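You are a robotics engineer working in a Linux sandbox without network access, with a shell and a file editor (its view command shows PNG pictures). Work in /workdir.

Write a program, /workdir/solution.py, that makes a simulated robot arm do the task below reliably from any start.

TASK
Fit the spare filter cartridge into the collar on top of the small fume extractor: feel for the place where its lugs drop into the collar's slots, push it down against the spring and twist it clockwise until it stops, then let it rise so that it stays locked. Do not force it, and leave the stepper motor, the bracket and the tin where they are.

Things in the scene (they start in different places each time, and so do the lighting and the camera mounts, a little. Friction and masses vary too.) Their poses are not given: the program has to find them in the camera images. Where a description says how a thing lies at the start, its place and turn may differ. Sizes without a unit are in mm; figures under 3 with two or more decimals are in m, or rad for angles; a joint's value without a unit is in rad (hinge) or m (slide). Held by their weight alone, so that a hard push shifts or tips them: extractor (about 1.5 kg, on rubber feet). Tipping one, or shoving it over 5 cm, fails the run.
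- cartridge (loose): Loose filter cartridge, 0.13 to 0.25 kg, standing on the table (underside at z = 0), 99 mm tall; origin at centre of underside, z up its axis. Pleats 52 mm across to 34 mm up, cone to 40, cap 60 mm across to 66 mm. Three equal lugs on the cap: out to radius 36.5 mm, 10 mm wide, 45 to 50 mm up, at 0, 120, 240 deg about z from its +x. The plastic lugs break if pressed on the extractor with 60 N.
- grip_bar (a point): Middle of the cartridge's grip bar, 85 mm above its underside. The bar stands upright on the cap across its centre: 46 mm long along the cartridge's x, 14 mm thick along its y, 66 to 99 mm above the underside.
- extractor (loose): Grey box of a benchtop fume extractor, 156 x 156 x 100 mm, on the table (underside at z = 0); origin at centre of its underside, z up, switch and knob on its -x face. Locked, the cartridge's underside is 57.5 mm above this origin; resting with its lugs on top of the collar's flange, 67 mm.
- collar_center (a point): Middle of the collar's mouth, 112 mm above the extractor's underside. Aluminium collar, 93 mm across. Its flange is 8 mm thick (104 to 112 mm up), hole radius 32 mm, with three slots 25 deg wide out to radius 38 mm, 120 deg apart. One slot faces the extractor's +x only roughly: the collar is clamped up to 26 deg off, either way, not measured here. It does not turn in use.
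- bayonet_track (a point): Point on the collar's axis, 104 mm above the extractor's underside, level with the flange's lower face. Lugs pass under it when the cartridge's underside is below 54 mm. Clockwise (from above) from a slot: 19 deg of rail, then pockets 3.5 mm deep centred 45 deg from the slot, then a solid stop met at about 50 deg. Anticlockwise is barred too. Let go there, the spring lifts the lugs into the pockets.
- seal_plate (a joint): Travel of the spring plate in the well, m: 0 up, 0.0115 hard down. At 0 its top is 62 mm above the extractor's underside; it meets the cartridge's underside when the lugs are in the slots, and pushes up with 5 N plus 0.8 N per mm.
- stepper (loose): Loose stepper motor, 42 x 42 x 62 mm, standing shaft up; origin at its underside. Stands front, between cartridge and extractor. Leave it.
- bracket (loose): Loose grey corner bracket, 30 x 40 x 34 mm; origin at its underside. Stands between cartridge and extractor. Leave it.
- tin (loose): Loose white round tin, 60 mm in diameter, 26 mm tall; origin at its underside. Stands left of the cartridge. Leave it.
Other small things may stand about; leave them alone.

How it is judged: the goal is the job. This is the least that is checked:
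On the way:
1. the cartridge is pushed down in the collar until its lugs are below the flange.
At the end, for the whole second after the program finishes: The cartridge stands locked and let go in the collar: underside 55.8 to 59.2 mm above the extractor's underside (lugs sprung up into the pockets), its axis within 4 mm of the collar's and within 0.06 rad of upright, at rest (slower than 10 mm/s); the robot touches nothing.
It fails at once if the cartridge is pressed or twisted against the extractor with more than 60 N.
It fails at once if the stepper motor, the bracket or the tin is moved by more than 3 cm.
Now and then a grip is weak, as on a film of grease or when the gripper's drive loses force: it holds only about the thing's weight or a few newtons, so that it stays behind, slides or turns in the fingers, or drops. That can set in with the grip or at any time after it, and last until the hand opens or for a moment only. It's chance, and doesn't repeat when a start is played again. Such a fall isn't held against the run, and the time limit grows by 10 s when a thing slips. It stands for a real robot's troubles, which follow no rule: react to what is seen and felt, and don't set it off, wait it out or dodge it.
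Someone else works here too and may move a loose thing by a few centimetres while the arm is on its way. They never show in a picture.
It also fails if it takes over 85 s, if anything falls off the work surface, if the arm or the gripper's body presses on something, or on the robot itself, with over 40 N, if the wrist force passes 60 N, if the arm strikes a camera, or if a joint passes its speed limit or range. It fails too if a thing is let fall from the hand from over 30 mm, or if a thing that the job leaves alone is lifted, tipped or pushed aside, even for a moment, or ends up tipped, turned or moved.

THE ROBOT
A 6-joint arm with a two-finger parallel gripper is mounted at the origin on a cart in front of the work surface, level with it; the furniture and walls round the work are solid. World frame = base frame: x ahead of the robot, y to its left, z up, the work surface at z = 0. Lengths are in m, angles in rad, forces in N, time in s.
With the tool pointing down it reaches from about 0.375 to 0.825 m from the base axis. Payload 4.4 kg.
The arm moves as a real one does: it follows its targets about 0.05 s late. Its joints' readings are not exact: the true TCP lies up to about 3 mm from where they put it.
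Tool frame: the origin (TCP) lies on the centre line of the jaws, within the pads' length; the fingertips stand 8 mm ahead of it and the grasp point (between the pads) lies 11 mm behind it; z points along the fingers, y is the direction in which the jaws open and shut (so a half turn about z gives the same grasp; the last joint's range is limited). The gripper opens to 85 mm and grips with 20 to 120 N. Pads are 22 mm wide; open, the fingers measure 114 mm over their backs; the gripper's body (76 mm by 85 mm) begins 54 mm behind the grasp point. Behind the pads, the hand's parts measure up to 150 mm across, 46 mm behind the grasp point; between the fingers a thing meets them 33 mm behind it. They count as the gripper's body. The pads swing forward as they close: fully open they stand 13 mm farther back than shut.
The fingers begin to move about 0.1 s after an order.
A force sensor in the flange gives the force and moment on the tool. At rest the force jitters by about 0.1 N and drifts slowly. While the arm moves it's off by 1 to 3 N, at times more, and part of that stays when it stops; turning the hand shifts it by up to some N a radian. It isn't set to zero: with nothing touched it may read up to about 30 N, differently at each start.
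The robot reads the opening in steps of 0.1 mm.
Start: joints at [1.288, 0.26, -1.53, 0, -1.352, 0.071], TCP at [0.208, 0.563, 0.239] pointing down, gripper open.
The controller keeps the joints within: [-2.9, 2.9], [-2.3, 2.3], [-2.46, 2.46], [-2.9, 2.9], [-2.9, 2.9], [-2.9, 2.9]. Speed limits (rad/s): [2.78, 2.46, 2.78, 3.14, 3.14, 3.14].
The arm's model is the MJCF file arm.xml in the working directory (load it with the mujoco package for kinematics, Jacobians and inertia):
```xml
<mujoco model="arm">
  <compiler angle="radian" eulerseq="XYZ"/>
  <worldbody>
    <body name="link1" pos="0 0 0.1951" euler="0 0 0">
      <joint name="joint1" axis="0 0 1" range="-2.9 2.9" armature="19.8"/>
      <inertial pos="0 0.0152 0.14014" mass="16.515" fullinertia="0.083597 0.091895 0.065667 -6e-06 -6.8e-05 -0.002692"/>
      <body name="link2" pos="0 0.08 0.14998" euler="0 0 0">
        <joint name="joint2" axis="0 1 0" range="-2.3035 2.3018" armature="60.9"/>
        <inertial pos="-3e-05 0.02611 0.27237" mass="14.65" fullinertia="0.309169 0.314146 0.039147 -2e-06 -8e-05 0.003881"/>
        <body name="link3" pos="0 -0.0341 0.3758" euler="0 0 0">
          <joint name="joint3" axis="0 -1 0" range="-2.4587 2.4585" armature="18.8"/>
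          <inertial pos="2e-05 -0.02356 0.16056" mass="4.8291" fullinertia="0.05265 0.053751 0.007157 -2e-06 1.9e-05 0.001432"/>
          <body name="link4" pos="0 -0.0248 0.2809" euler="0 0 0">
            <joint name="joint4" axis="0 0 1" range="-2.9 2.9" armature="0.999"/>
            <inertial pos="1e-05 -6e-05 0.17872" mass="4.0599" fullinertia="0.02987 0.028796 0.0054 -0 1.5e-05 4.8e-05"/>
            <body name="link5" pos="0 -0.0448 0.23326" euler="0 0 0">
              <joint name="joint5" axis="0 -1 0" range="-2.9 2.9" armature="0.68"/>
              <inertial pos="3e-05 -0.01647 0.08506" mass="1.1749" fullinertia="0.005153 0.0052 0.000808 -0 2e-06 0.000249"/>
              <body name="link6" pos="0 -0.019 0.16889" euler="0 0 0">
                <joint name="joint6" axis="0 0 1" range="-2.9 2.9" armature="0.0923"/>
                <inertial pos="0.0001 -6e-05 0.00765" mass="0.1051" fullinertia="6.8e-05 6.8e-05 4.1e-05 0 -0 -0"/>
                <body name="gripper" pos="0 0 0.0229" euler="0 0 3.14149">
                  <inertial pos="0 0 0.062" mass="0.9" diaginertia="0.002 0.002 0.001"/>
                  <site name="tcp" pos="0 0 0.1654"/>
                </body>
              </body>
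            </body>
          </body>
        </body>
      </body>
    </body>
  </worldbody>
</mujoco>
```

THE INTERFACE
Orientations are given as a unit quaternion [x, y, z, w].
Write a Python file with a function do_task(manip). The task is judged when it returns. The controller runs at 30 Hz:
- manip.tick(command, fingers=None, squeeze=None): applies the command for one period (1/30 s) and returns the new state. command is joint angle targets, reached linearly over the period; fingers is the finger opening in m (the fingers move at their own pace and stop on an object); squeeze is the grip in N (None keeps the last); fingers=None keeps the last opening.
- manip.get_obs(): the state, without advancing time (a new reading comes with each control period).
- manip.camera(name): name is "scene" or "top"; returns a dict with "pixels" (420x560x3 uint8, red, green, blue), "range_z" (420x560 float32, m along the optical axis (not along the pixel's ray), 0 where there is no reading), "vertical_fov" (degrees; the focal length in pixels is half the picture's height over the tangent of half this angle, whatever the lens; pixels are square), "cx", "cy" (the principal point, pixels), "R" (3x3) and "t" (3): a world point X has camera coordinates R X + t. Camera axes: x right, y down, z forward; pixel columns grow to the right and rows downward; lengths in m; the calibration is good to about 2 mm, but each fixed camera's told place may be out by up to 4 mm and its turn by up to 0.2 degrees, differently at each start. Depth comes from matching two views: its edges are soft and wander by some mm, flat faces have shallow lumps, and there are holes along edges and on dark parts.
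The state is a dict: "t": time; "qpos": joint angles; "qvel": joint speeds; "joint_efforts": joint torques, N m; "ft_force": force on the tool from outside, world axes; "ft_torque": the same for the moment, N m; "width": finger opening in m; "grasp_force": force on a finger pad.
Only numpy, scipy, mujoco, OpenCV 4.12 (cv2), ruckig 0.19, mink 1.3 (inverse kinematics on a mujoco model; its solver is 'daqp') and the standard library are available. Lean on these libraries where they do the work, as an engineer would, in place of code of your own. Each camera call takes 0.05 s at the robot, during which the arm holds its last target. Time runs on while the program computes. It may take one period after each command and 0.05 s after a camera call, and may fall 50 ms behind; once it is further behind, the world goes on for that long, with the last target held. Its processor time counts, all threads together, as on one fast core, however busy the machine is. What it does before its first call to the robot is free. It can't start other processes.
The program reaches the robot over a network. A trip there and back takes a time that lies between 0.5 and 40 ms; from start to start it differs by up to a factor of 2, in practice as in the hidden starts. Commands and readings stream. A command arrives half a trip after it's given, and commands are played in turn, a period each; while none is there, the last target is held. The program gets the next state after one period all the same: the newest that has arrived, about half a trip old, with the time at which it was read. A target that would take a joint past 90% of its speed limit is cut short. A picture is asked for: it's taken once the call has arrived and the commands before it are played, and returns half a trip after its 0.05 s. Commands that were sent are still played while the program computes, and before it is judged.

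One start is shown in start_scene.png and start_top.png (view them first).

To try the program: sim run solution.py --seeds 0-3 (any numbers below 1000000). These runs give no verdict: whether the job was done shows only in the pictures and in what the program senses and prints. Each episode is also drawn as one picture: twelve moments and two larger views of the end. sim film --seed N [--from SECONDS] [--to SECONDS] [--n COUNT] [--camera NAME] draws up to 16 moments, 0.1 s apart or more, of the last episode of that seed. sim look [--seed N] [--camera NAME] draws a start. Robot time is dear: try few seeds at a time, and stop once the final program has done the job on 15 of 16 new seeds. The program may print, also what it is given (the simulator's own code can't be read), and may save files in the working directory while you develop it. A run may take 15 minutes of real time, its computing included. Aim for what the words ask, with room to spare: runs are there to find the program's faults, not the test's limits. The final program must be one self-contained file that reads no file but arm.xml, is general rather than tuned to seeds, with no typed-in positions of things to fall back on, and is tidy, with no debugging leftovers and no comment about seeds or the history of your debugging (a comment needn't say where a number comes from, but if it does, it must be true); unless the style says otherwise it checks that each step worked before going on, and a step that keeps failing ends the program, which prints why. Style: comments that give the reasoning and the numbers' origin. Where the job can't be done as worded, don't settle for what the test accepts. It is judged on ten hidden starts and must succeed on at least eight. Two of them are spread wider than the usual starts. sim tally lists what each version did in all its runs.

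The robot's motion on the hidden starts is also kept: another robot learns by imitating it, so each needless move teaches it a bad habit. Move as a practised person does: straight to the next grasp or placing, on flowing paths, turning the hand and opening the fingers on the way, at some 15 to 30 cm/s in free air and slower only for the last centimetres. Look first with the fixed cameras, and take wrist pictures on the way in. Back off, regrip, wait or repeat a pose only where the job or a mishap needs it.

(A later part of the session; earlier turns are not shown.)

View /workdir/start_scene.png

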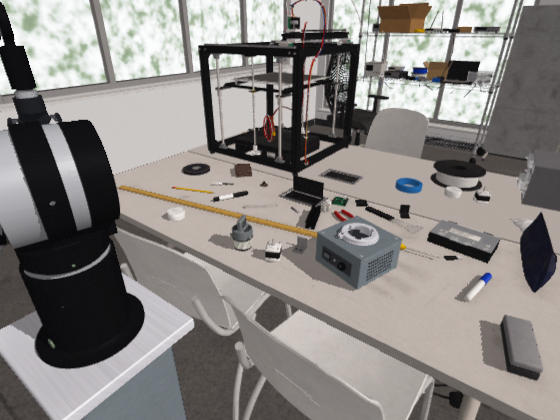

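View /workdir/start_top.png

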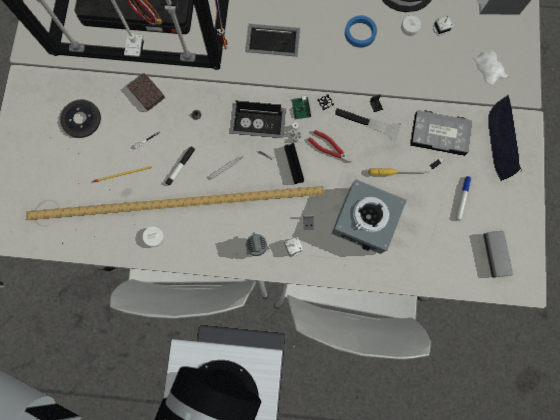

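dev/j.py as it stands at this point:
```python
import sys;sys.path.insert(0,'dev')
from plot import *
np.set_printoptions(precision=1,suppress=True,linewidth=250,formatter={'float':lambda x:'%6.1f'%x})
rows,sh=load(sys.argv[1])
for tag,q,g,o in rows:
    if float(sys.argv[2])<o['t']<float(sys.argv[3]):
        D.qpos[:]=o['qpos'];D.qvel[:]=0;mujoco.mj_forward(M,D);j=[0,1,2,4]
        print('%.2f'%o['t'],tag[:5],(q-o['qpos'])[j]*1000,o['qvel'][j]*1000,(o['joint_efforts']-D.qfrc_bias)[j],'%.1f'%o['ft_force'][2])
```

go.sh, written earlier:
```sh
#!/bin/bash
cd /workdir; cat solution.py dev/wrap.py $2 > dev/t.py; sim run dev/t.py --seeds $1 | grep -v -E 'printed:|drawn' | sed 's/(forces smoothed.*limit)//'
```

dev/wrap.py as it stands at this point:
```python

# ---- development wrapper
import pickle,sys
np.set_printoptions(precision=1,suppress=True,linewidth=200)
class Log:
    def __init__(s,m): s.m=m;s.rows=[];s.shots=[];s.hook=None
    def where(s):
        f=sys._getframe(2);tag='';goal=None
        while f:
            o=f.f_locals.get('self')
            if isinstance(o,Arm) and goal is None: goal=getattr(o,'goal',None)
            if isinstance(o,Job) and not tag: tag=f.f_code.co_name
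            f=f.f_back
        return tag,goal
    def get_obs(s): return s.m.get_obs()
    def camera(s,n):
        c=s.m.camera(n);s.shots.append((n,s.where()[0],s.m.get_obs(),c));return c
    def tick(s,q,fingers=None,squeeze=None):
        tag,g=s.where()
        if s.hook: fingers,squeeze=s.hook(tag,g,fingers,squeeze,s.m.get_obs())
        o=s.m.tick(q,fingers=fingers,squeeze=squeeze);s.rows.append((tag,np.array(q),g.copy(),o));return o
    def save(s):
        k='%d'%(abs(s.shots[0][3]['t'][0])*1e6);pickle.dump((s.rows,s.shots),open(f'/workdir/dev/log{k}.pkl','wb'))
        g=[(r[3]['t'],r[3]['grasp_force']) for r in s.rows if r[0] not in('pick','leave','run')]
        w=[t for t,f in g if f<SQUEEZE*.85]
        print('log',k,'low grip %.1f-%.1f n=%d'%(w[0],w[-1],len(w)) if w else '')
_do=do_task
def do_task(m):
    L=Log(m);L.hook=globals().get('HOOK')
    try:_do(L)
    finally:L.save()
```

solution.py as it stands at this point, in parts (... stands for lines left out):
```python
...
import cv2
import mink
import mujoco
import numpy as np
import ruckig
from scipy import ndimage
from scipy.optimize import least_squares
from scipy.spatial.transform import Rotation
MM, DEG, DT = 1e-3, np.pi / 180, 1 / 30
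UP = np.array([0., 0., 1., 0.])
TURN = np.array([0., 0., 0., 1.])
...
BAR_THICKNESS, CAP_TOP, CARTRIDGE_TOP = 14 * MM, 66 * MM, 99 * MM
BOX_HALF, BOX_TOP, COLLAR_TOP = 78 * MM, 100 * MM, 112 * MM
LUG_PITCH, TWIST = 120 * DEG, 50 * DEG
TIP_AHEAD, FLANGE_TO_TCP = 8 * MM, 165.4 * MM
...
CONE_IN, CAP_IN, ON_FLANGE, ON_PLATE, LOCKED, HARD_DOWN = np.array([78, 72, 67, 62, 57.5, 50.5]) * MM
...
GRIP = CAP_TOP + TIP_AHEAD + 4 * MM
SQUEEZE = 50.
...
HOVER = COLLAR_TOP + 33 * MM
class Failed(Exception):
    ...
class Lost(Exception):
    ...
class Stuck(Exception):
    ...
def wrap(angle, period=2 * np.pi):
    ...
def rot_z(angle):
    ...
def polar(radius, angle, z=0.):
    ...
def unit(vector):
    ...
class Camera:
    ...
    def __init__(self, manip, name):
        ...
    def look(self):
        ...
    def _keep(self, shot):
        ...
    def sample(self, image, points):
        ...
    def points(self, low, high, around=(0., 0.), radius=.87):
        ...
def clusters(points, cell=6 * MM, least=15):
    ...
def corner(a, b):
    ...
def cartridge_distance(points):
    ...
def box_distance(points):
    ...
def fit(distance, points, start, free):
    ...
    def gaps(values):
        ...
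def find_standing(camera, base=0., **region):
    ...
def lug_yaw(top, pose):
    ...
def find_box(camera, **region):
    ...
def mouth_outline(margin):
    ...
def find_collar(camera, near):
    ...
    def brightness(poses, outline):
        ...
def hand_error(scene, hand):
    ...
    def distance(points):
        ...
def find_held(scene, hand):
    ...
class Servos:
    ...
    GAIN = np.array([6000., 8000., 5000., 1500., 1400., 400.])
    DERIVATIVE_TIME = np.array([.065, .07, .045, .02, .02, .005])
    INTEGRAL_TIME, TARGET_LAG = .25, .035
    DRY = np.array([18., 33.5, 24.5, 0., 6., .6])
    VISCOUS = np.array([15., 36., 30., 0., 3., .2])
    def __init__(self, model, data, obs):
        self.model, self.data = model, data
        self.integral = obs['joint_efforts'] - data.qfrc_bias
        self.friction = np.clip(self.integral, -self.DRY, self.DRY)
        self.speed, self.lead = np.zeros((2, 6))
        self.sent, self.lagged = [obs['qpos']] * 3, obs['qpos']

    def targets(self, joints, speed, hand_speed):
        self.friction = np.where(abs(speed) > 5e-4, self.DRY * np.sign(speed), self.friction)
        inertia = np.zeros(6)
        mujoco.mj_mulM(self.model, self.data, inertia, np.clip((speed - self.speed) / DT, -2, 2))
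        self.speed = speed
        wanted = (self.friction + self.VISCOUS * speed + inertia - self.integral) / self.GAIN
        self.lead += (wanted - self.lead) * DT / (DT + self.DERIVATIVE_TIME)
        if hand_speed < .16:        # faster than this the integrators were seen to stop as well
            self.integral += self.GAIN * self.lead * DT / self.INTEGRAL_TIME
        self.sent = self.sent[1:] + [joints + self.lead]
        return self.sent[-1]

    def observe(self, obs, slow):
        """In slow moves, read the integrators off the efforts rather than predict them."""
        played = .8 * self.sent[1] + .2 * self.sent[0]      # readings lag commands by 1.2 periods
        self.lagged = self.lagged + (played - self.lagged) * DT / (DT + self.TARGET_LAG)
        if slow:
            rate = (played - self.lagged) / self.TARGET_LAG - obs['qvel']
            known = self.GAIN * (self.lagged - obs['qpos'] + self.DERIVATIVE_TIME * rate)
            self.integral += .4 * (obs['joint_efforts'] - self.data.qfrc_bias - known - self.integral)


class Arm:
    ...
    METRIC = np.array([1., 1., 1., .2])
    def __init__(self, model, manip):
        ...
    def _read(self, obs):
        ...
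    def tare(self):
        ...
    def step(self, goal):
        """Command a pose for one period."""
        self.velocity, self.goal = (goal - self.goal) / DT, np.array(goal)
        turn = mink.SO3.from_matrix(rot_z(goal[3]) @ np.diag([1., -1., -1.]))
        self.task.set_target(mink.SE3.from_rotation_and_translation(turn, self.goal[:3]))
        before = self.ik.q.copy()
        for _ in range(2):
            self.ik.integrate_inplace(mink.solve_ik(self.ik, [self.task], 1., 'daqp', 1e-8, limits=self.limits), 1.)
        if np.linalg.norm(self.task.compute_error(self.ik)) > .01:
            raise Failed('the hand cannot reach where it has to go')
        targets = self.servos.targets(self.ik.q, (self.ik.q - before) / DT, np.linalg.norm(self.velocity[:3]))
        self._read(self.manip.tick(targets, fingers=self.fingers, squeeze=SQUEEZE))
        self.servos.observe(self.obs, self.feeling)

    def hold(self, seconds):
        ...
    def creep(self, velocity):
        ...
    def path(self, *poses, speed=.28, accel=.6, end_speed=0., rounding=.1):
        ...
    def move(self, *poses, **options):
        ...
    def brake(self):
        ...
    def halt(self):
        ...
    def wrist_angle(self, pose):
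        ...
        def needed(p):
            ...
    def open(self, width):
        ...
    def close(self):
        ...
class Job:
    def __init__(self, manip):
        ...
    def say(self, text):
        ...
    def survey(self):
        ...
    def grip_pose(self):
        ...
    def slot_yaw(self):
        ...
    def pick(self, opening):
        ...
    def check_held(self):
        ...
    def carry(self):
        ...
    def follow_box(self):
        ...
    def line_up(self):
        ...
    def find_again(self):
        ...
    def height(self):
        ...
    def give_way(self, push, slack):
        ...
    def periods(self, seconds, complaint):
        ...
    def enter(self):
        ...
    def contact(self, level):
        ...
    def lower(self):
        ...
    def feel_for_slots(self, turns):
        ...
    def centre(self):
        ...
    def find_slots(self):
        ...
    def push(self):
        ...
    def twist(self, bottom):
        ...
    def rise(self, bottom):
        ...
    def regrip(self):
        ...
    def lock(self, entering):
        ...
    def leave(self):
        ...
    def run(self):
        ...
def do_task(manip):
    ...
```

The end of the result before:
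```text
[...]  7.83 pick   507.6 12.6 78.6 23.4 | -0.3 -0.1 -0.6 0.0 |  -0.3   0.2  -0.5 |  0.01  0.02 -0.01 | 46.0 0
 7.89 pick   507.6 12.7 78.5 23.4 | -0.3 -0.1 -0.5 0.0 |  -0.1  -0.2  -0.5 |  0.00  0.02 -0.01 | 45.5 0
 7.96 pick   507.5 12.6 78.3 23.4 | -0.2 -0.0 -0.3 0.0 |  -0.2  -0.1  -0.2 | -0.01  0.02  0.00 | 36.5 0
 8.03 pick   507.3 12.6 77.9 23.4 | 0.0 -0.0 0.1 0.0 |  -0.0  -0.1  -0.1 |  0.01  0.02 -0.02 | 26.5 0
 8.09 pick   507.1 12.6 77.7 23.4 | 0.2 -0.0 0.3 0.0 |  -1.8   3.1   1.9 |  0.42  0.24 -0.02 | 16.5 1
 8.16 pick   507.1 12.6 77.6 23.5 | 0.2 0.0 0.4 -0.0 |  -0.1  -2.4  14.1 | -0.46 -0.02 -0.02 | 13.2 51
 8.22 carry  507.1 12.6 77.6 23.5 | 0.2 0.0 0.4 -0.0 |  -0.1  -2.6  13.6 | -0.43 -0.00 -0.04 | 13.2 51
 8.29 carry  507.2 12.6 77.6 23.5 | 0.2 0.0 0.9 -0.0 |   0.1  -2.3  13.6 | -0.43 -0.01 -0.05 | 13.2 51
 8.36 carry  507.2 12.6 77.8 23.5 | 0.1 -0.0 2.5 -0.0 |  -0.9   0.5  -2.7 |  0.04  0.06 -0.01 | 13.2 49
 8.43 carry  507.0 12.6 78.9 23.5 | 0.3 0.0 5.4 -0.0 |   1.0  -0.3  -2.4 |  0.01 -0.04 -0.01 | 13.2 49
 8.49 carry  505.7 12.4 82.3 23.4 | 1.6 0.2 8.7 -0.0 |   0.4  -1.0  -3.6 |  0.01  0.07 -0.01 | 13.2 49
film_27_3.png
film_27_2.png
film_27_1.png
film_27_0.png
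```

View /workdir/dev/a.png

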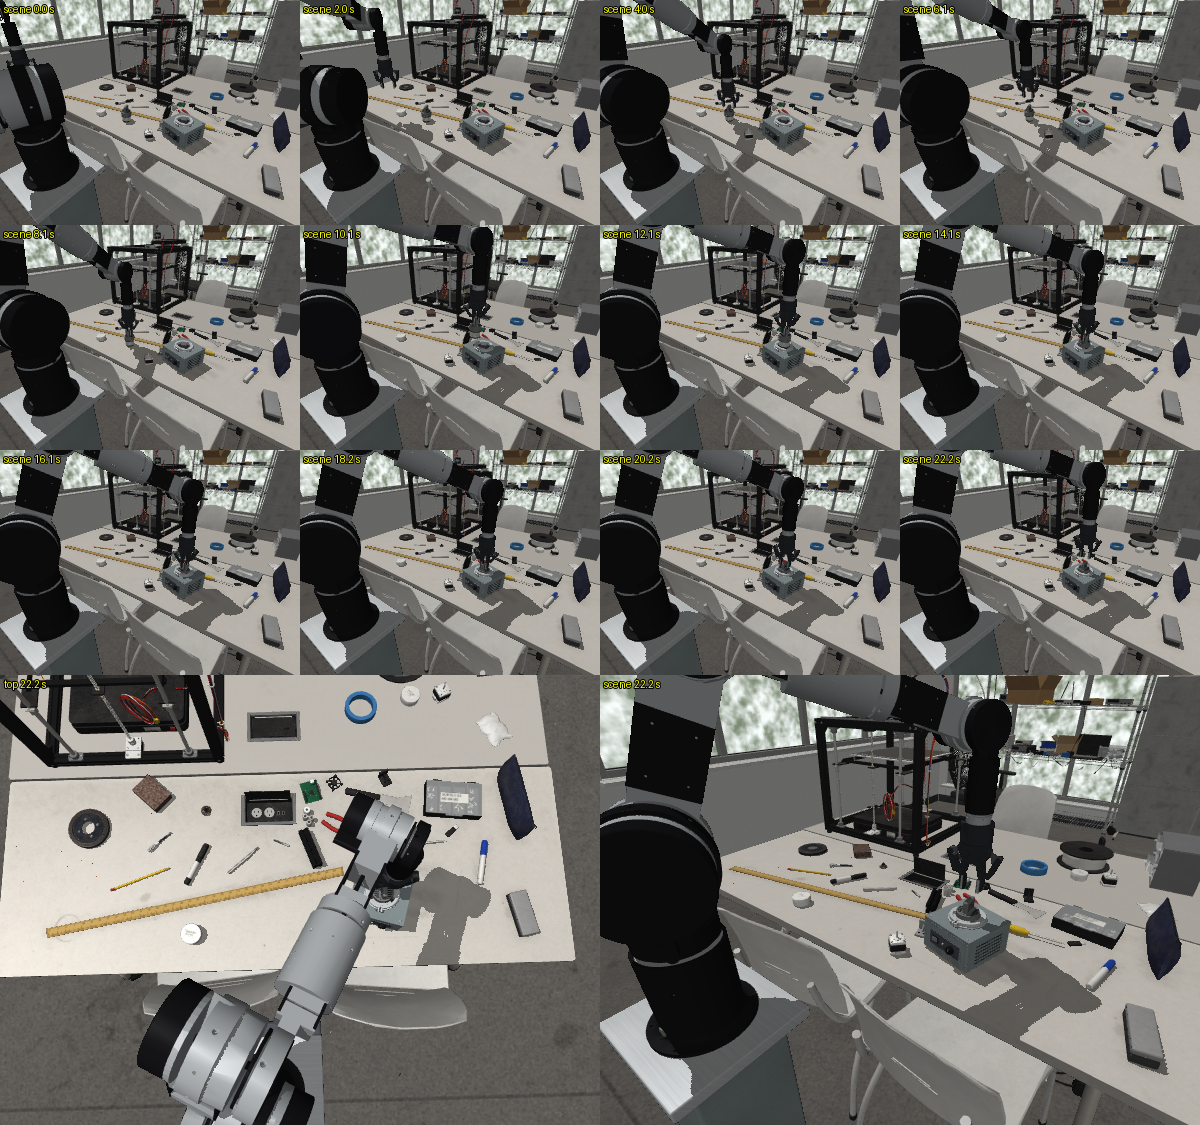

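```bash
cd /workdir; python dev/j.py 105043 13.1 14.0; python dev/j.py 105043 16.1 17.1
```

```text
13.12 push [   0.0    0.9   -0.8    1.5] [  -0.3    5.4   -4.6   10.6] [ -17.9   43.4  -30.1    8.0] 7.6
13.15 push [   0.0    0.9   -0.8    1.5] [   0.1    5.1   -3.8    9.5] [ -17.8   43.6  -30.2    8.0] 7.7
13.18 push [   0.0    1.0   -0.9    1.5] [  -0.7    4.9   -4.2    9.1] [ -17.8   43.8  -30.2    8.0] 7.9
13.22 push [   0.0    1.0   -0.9    1.5] [   0.1    5.2   -4.1    9.7] [ -17.9   43.9  -30.3    8.0] 8.3
13.25 push [   0.0    1.0   -0.9    1.6] [   0.7    1.8   -1.5    6.4] [ -17.8   44.4  -30.8    8.2] 15.2
13.28 push [   0.1   -8.0    7.3   -7.6] [   0.4    0.8    0.5    1.9] [ -17.8   46.7  -32.2    8.5] 20.3
13.32 twist [  -0.0   -5.4    1.4   -8.6] [  -0.4   -3.1   -1.6    1.1] [ -17.6  -58.8   13.9    0.7] 20.0
13.35 twist [  -0.0   -6.2    0.4   -9.4] [   0.1  -12.2   -0.8    3.5] [ -18.4  -13.9  -15.9   -3.6] 7.5
13.38 twist [  -0.1   -6.9   -0.0   -9.7] [   0.0   -1.0   -0.9    1.3] [ -18.4  -14.9  -29.3   -5.4] 8.0
13.42 twist [  -0.0   -7.5    0.1   -9.8] [   1.0   -0.5    0.2    1.0] [ -18.4  -24.3  -30.3   -6.3] 7.5
13.45 twist [  -0.1   -7.8    4.7  -10.1] [  -0.5    0.7   -0.8    0.5] [ -18.3  -28.3  -28.1   -6.7] 7.8
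13.48 twist [  -0.0   -8.1    6.9  -10.3] [  -0.4   -0.0    0.5   -0.4] [ -18.2  -28.3   -1.6   -7.0] 7.8
13.52 twist [  -0.1   -8.4    7.9  -10.5] [   0.1    0.5    0.1    0.4] [ -18.3  -29.9   12.6   -7.3] 7.8
13.55 twist [  -0.1   -8.6    8.2  -10.6] [  -0.2    0.7   -0.6    0.4] [ -18.3  -31.4   15.9   -7.5] 7.8
13.58 twist [  -0.1   -8.8    8.3  -10.8] [  -0.4   -0.6   -0.2   -0.6] [ -18.3  -32.6   15.4   -7.8] 7.5
13.62 twist [  -0.1   -8.9    8.4  -10.9] [  -0.3    0.5    0.0   -0.5] [ -18.3  -33.5   14.7   -8.0] 7.3
13.65 twist [  -0.1   -9.0    8.5  -10.8] [   0.0    0.0    1.4  -21.1] [ -18.2  -33.9   14.4   -7.2] 7.1
13.68 twist [  -0.1   -9.0    8.6  -10.3] [   0.3    0.3   -0.6   -7.4] [ -18.2  -34.2   14.6   -6.9] 7.2
13.72 twist [  -0.1   -9.1    8.7  -10.2] [  -0.0    0.1   -0.5   -4.2] [ -18.3  -34.5   14.9   -6.9] 7.0
13.75 twist [  -0.1   -9.1    8.7  -10.1] [   0.1   -0.3    0.2   -4.3] [ -18.3  -34.7   15.2   -6.8] 7.6
13.78 twist [  -0.1   -9.2    8.8   -9.9] [  -0.1   -0.2    0.2   -3.2] [ -18.3  -34.8   15.5   -6.7] 7.3
13.82 twist [  -0.1   -9.2    8.8   -9.8] [  -0.1   -0.2   -0.5   -2.6] [ -18.3  -34.9   15.7   -6.6] 6.6
13.85 twist [  -0.1   -9.2    8.8   -9.8] [  -0.2    0.3    0.2   -1.9] [ -18.3  -34.9   15.8   -6.6] 6.4
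13.88 twist [  -0.1   -9.2    8.9   -9.7] [  -0.6    0.1   -0.5   -1.8] [ -18.3  -34.9   15.9   -6.5] 7.4
13.92 twist [  -0.1   -9.2    8.9   -9.7] [  -0.4   -0.2   -0.0   -2.1] [ -18.3  -35.0   15.9   -6.5] 7.5
13.95 twist [  -0.0   -9.2    8.9   -9.6] [  -0.4   -0.3   -0.5   -0.3] [ -18.2  -35.0   16.0   -6.5] 7.2
13.98 twist [  -0.0   -9.2    8.9   -9.6] [  -0.2    0.2    0.1    0.4] [ -18.2  -35.1   16.0   -6.4] 8.1
16.12 twist [  -0.1   -8.8    0.3   -1.8] [   0.4   -0.6    0.3    0.9] [ -18.6  -31.4  -26.2    4.5] 6.9
16.15 twist [  -0.1   -8.8    0.2   -1.8] [  -0.1    0.1    0.5   -0.7] [ -18.5  -31.4  -26.3    4.5] 7.1
16.18 twist [  -0.1   -8.8    0.2   -1.8] [  -0.2   -0.2    0.9   -0.0] [ -18.5  -31.4  -26.3    4.5] 7.1
16.22 rise [  -0.1   -8.9    0.3   -7.2] [   0.0    0.3   -0.2    0.7] [ -18.5  -31.4  -26.3    4.5] 7.2
16.25 rise [  -0.1   -9.2    4.7   -9.2] [   0.1   -0.0   -0.1    0.0] [ -18.5  -32.1  -26.1   -0.3] 7.1
16.28 rise [  -0.1   -9.7    7.3  -10.1] [  -0.4   -0.2   -0.6    0.8] [ -18.4  -36.5   -1.4   -4.2] 6.9
16.32 rise [  -0.1   -9.9    8.5  -10.6] [   0.3   -5.4   -0.3   -0.4] [ -18.4  -38.5   14.7   -6.3] 7.0
16.35 rise [  -0.1   -9.7    9.0  -10.9] [  -0.0   -9.0   -0.3    0.2] [ -18.4  -35.3   19.5   -7.3] 6.7
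16.38 rise [  -0.1   -9.6    9.3  -10.9] [  -0.4  -12.9    0.8  -24.8] [ -18.4  -31.1   19.8   -6.5] 6.6
16.42 rise [  -0.1   -9.4    9.5  -10.9] [  -0.3  -12.5   -0.4   -8.1] [ -18.5  -28.7   19.7   -6.9] 6.3
16.45 rise [  -0.1   -9.3    9.9  -11.2] [   0.1  -11.2   -0.4  -10.0] [ -18.4  -27.7   20.4   -7.2] 6.1
16.48 rise [  -0.1   -9.2   10.2  -11.4] [  -0.4  -10.8    1.1  -11.6] [ -18.4  -27.5   21.7   -7.4] 5.9
16.52 rise [  -0.1   -9.1   10.5  -11.6] [   0.5  -10.7   -0.1  -11.2] [ -18.4  -27.7   23.2   -7.6] 5.5
16.55 rise [  -0.1   -9.1   10.8  -11.9] [  -0.0  -10.2   -0.1  -10.7] [ -18.4  -27.8   24.8   -7.9] 5.3
16.58 rise [  -0.1   -9.1   11.1  -12.0] [  -0.1   -9.4    2.0  -13.1] [ -18.5  -27.9   25.5   -8.1] 5.0
16.62 rise [  -0.1   -8.9   11.0  -12.0] [   0.8   -9.6    9.8  -18.2] [ -18.5  -28.2   23.6   -8.0] 5.0
16.65 rise [  -0.1   -8.4   10.6  -11.4] [  -0.4   -8.5   14.4  -22.6] [ -18.5  -26.8   21.3   -7.6] 4.7
16.68 rise [  -0.1   -8.1   10.1  -10.7] [  -0.3   -6.1   12.7  -17.4] [ -18.6  -23.0   19.0   -7.2] 4.8
16.72 leave [  -0.1   -8.1    9.9  -10.3] [  -0.3   -2.4    8.3   -9.9] [ -18.6  -22.4   18.2   -7.0] 4.5
16.75 leave [  -0.1   -8.2    9.8  -10.1] [   0.2    0.5    2.8   -3.4] [ -18.5  -25.7   19.2   -6.9] 4.6
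16.78 leave [  -0.1   -8.3    9.8  -10.0] [   0.0    0.2    0.9   -0.8] [ -18.5  -27.8   20.3   -6.9] 4.2
16.82 leave [  -0.1   -8.4    9.9  -10.1] [  -0.1    0.2   -0.0   -0.8] [ -18.5  -28.7   20.8   -7.0] 4.3
16.85 leave [  -0.1   -8.5   10.0  -10.0] [  -0.5   -3.4    1.6   -0.9] [ -18.5  -31.1   22.4   -7.4] -4.9
16.88 leave [  -0.1   -8.4    9.9   -9.5] [   0.0    2.2   -2.3  -42.3] [ -18.6  -40.0   28.8   -7.6] -4.2
16.92 leave [  -0.1   -8.3    9.6   -7.3] [   0.2   -2.7    2.9  -52.6] [ -18.6  -47.2   34.2   -6.3] -4.3
16.95 leave [  -0.1   -7.8    8.9   -5.4] [   0.4   -8.6   15.2  -28.1] [ -18.6  -49.3   34.4   -6.0] -4.4
16.98 leave [  -0.1   -7.3    7.7   -4.3] [  -0.5  -13.6   23.2   -8.8] [ -18.7  -47.9   31.9   -6.2] -4.3
17.02 leave [  -0.1   -6.9    6.5   -4.1] [   0.3  -18.4   28.3   -0.4] [ -18.7  -46.8   28.9   -6.4] -4.6
17.05 leave [  -0.1   -6.7    5.6   -4.6] [  -0.3  -23.8   28.3   -7.3] [ -18.8  -47.3   27.1   -6.6] -4.7
17.08 leave [  -0.1   -6.7    5.1   -5.6] [  -0.1  -29.5   25.8  -21.0] [ -18.8  -49.4   26.9   -6.8] -5.1
```

```bash
cd /workdir; python - <<'E'
s=open('solution.py').read()
def rep(a,b):
    global s
    assert s.count(a)==1,(a,s.count(a)); s=s.replace(a,b)
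rep("def targets(self, joints, speed, hand_speed):","def targets(self, joints, speed):")
rep('''        if hand_speed < .16:        # faster than this the integrators were seen to stop as well
            self.integral += self.GAIN * self.lead * DT / self.INTEGRAL_TIME
''','')
rep('''    def observe(self, obs, slow):
        """In slow moves, read the integrators off the efforts rather than predict them."""''','''    def follow(self, obs, feeling, hand_speed):
        """Keep track of the integrators: by the efforts when feeling, else by prediction."""''')
rep("        if slow:\n","        if feeling:\n")
rep('''known - self.integral)
''','''known - self.integral)
        elif hand_speed < .16:      # faster than this the integrators were seen to stop as well
            self.integral += self.GAIN * self.lead * DT / self.INTEGRAL_TIME
''')
rep(", np.linalg.norm(self.velocity[:3]))",")")
rep("self.servos.observe(self.obs, self.feeling)","self.servos.follow(self.obs, self.feeling, np.linalg.norm(self.velocity[:3]))")
open('solution.py','w').write(s)
s=open('dev/wrap.py').read()
rep("print('log',k,","print('log',k,'minF %.0f'%min([f for t,f in g]+[99]),")
open('dev/wrap.py','w').write(s)
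E
dev/go.sh 4-11
```

```text
seed 4: ran (18.93 s, 0.07 s of it while the program computed)
  peaks : {'wrist_N': 22.7, 'joint_speed': 0.22}
    shift [-5.1  0.1] 2 err [-1.9  2. ]
    box [ 0.1  0.5  0.  -0.2]
    held [ -2.4   0.2 -78.3] 2.1 -1.7
    guided [-0. -0.]
    slot turn 0.0
    bottom 50.2
    stop 48.1
    final [-0.5 -0.2] 58.5
     17.6 s  the cartridge is locked in the collar
    log 79453 minF 49 
seed 5: ran (18.95 s, 0.05 s of it while the program computed)
  peaks : {'wrist_N': 24.83, 'joint_speed': 0.25}
    shift [-6.  -3.2] -2 err [-0.1  0.2]
    box [ 0.1 -0.1  0.   0.1]
    held [ -0.1  -0.  -77.6] 2.0 -0.2
    guided [0. 0.]
    slot turn 0.0
    bottom 50.0
    stop 50.7
    final [-0.8 -0.1] 58.0
     17.6 s  the cartridge is locked in the collar
    log 92044 minF 50 
seed 6: ran (19.21 s, 0.06 s of it while the program computed)
  peaks : {'wrist_N': 26.77, 'joint_speed': 0.23}
    shift [-3.3  0.1] -3 err [-0.2  1.1]
    box [-0.   0.1  0.  -0.2]
    held [ -0.2   1.4 -77.9] 1.6 -1.5
    guided [0. 0.]
    slot turn 0.0
    bottom 50.2
    stop 48.7
    final [-0.6 -0.6] 59.2
     17.8 s  the cartridge is locked in the collar
    log 128708 minF 49 
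seed 7: ran (18.94 s, 0.07 s of it while the program computed)
  peaks : {'wrist_N': 23.69, 'joint_speed': 0.25}
    shift [-2.7 -1.3] -3 err [-4.1 -3.8]
    box [0.6 0.1 0.  0. ]
    held [ -4.   -3.8 -79.2] 2.2 -0.5
    guided [0. 0.]
    slot turn 0.0
    bottom 50.2
    stop 51.1
    final [ 0.2 -0.5] 59.1
     17.6 s  the cartridge is locked in the collar
    log 123046 minF 49 
seed 8: ran (22.62 s, 0.05 s of it while the program computed)
  peaks : {'wrist_N': 23.44, 'joint_speed': 0.33}; upsets: ['cartridge was moved 16 mm at 2.8 s']
    shift [ 6.  11.6] 0 err [-1.6 -2.2]
      3.5 s  the cartridge is not where it was first seen; following it
    box [ 0.4 -0.9  0.   0.3]
    held [ -3.2  -0.7 -78.3] 1.9 -1.3
    guided [-0.  0.]
    slot turn 0.0
    bottom 46.7
     16.4 s  the bar prises the fingers open; letting it settle
    bottom 57.9
    stop 52.2
    final [-1.9 -0.2] 58.3
     21.2 s  the cartridge is locked in the collar
    log 66567 minF 0 low grip 11.4-18.1 n=201
seed 9: ran (18.75 s)
  peaks : {'wrist_N': 25.3, 'joint_speed': 0.25}; upsets: ['cartridge was moved 22 mm at 2.4 s']
    shift [-24.8 -13.6] -2 err [-4.7 -1.8]
      3.1 s  the cartridge is not where it was first seen; following it
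    box [ 0.1 -0.4  0.   0.1]
    held [ -6.3  -1.2 -78.3] 2.0 -1.7
    guided [0. 0.]
    slot turn 0.0
    bottom 50.4
    stop 48.7
    final [-0.4 -0.2] 58.7
     17.4 s  the cartridge is locked in the collar
    log 131960 minF 49 
seed 10: ran (20.7 s, 0.05 s of it while the program computed)
  peaks : {'wrist_N': 22.36, 'joint_speed': 0.24}
    shift [-5.   1.2] 0 err [-0.1  0. ]
    box [-0.3  0.2  0.  -0. ]
    held [ -2.1  -0.3 -80.4] 1.7 -0.7
    guided [0. 0.]
    slot turn 1.2
    bottom 53.4
    stop 52.6
    final [-1.1 -2. ] 58.5
     19.3 s  the cartridge is locked in the collar
    log 113922 minF 17 low grip 5.6-5.7 n=2
seed 11: ran (22.11 s, 0.05 s of it while the program computed)
  peaks : {'wrist_N': 22.9, 'joint_speed': 0.25}
    shift [-1.5 -0. ] 2 err [-4.2 -1.7]
      5.4 s  cartridge not in hand: it slipped out of the fingers
    box [ 0.1  0.2  0.  -0.2]
    shift [ 0.3 -0.4] -4 err [-4.2 -0.9]
    box [-0.3 -0.1  0.  -0.4]
    held [ -5.5  -0.6 -78.3] 1.6 -1.4
    guided [0. 0.]
    slot turn 0.0
    bottom 50.1
    stop 49.6
    final [-0.9 -0.2] 57.3
     20.7 s  the cartridge is locked in the collar
    log 114147 minF 0 low grip 4.9-5.8 n=30
8 run
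```

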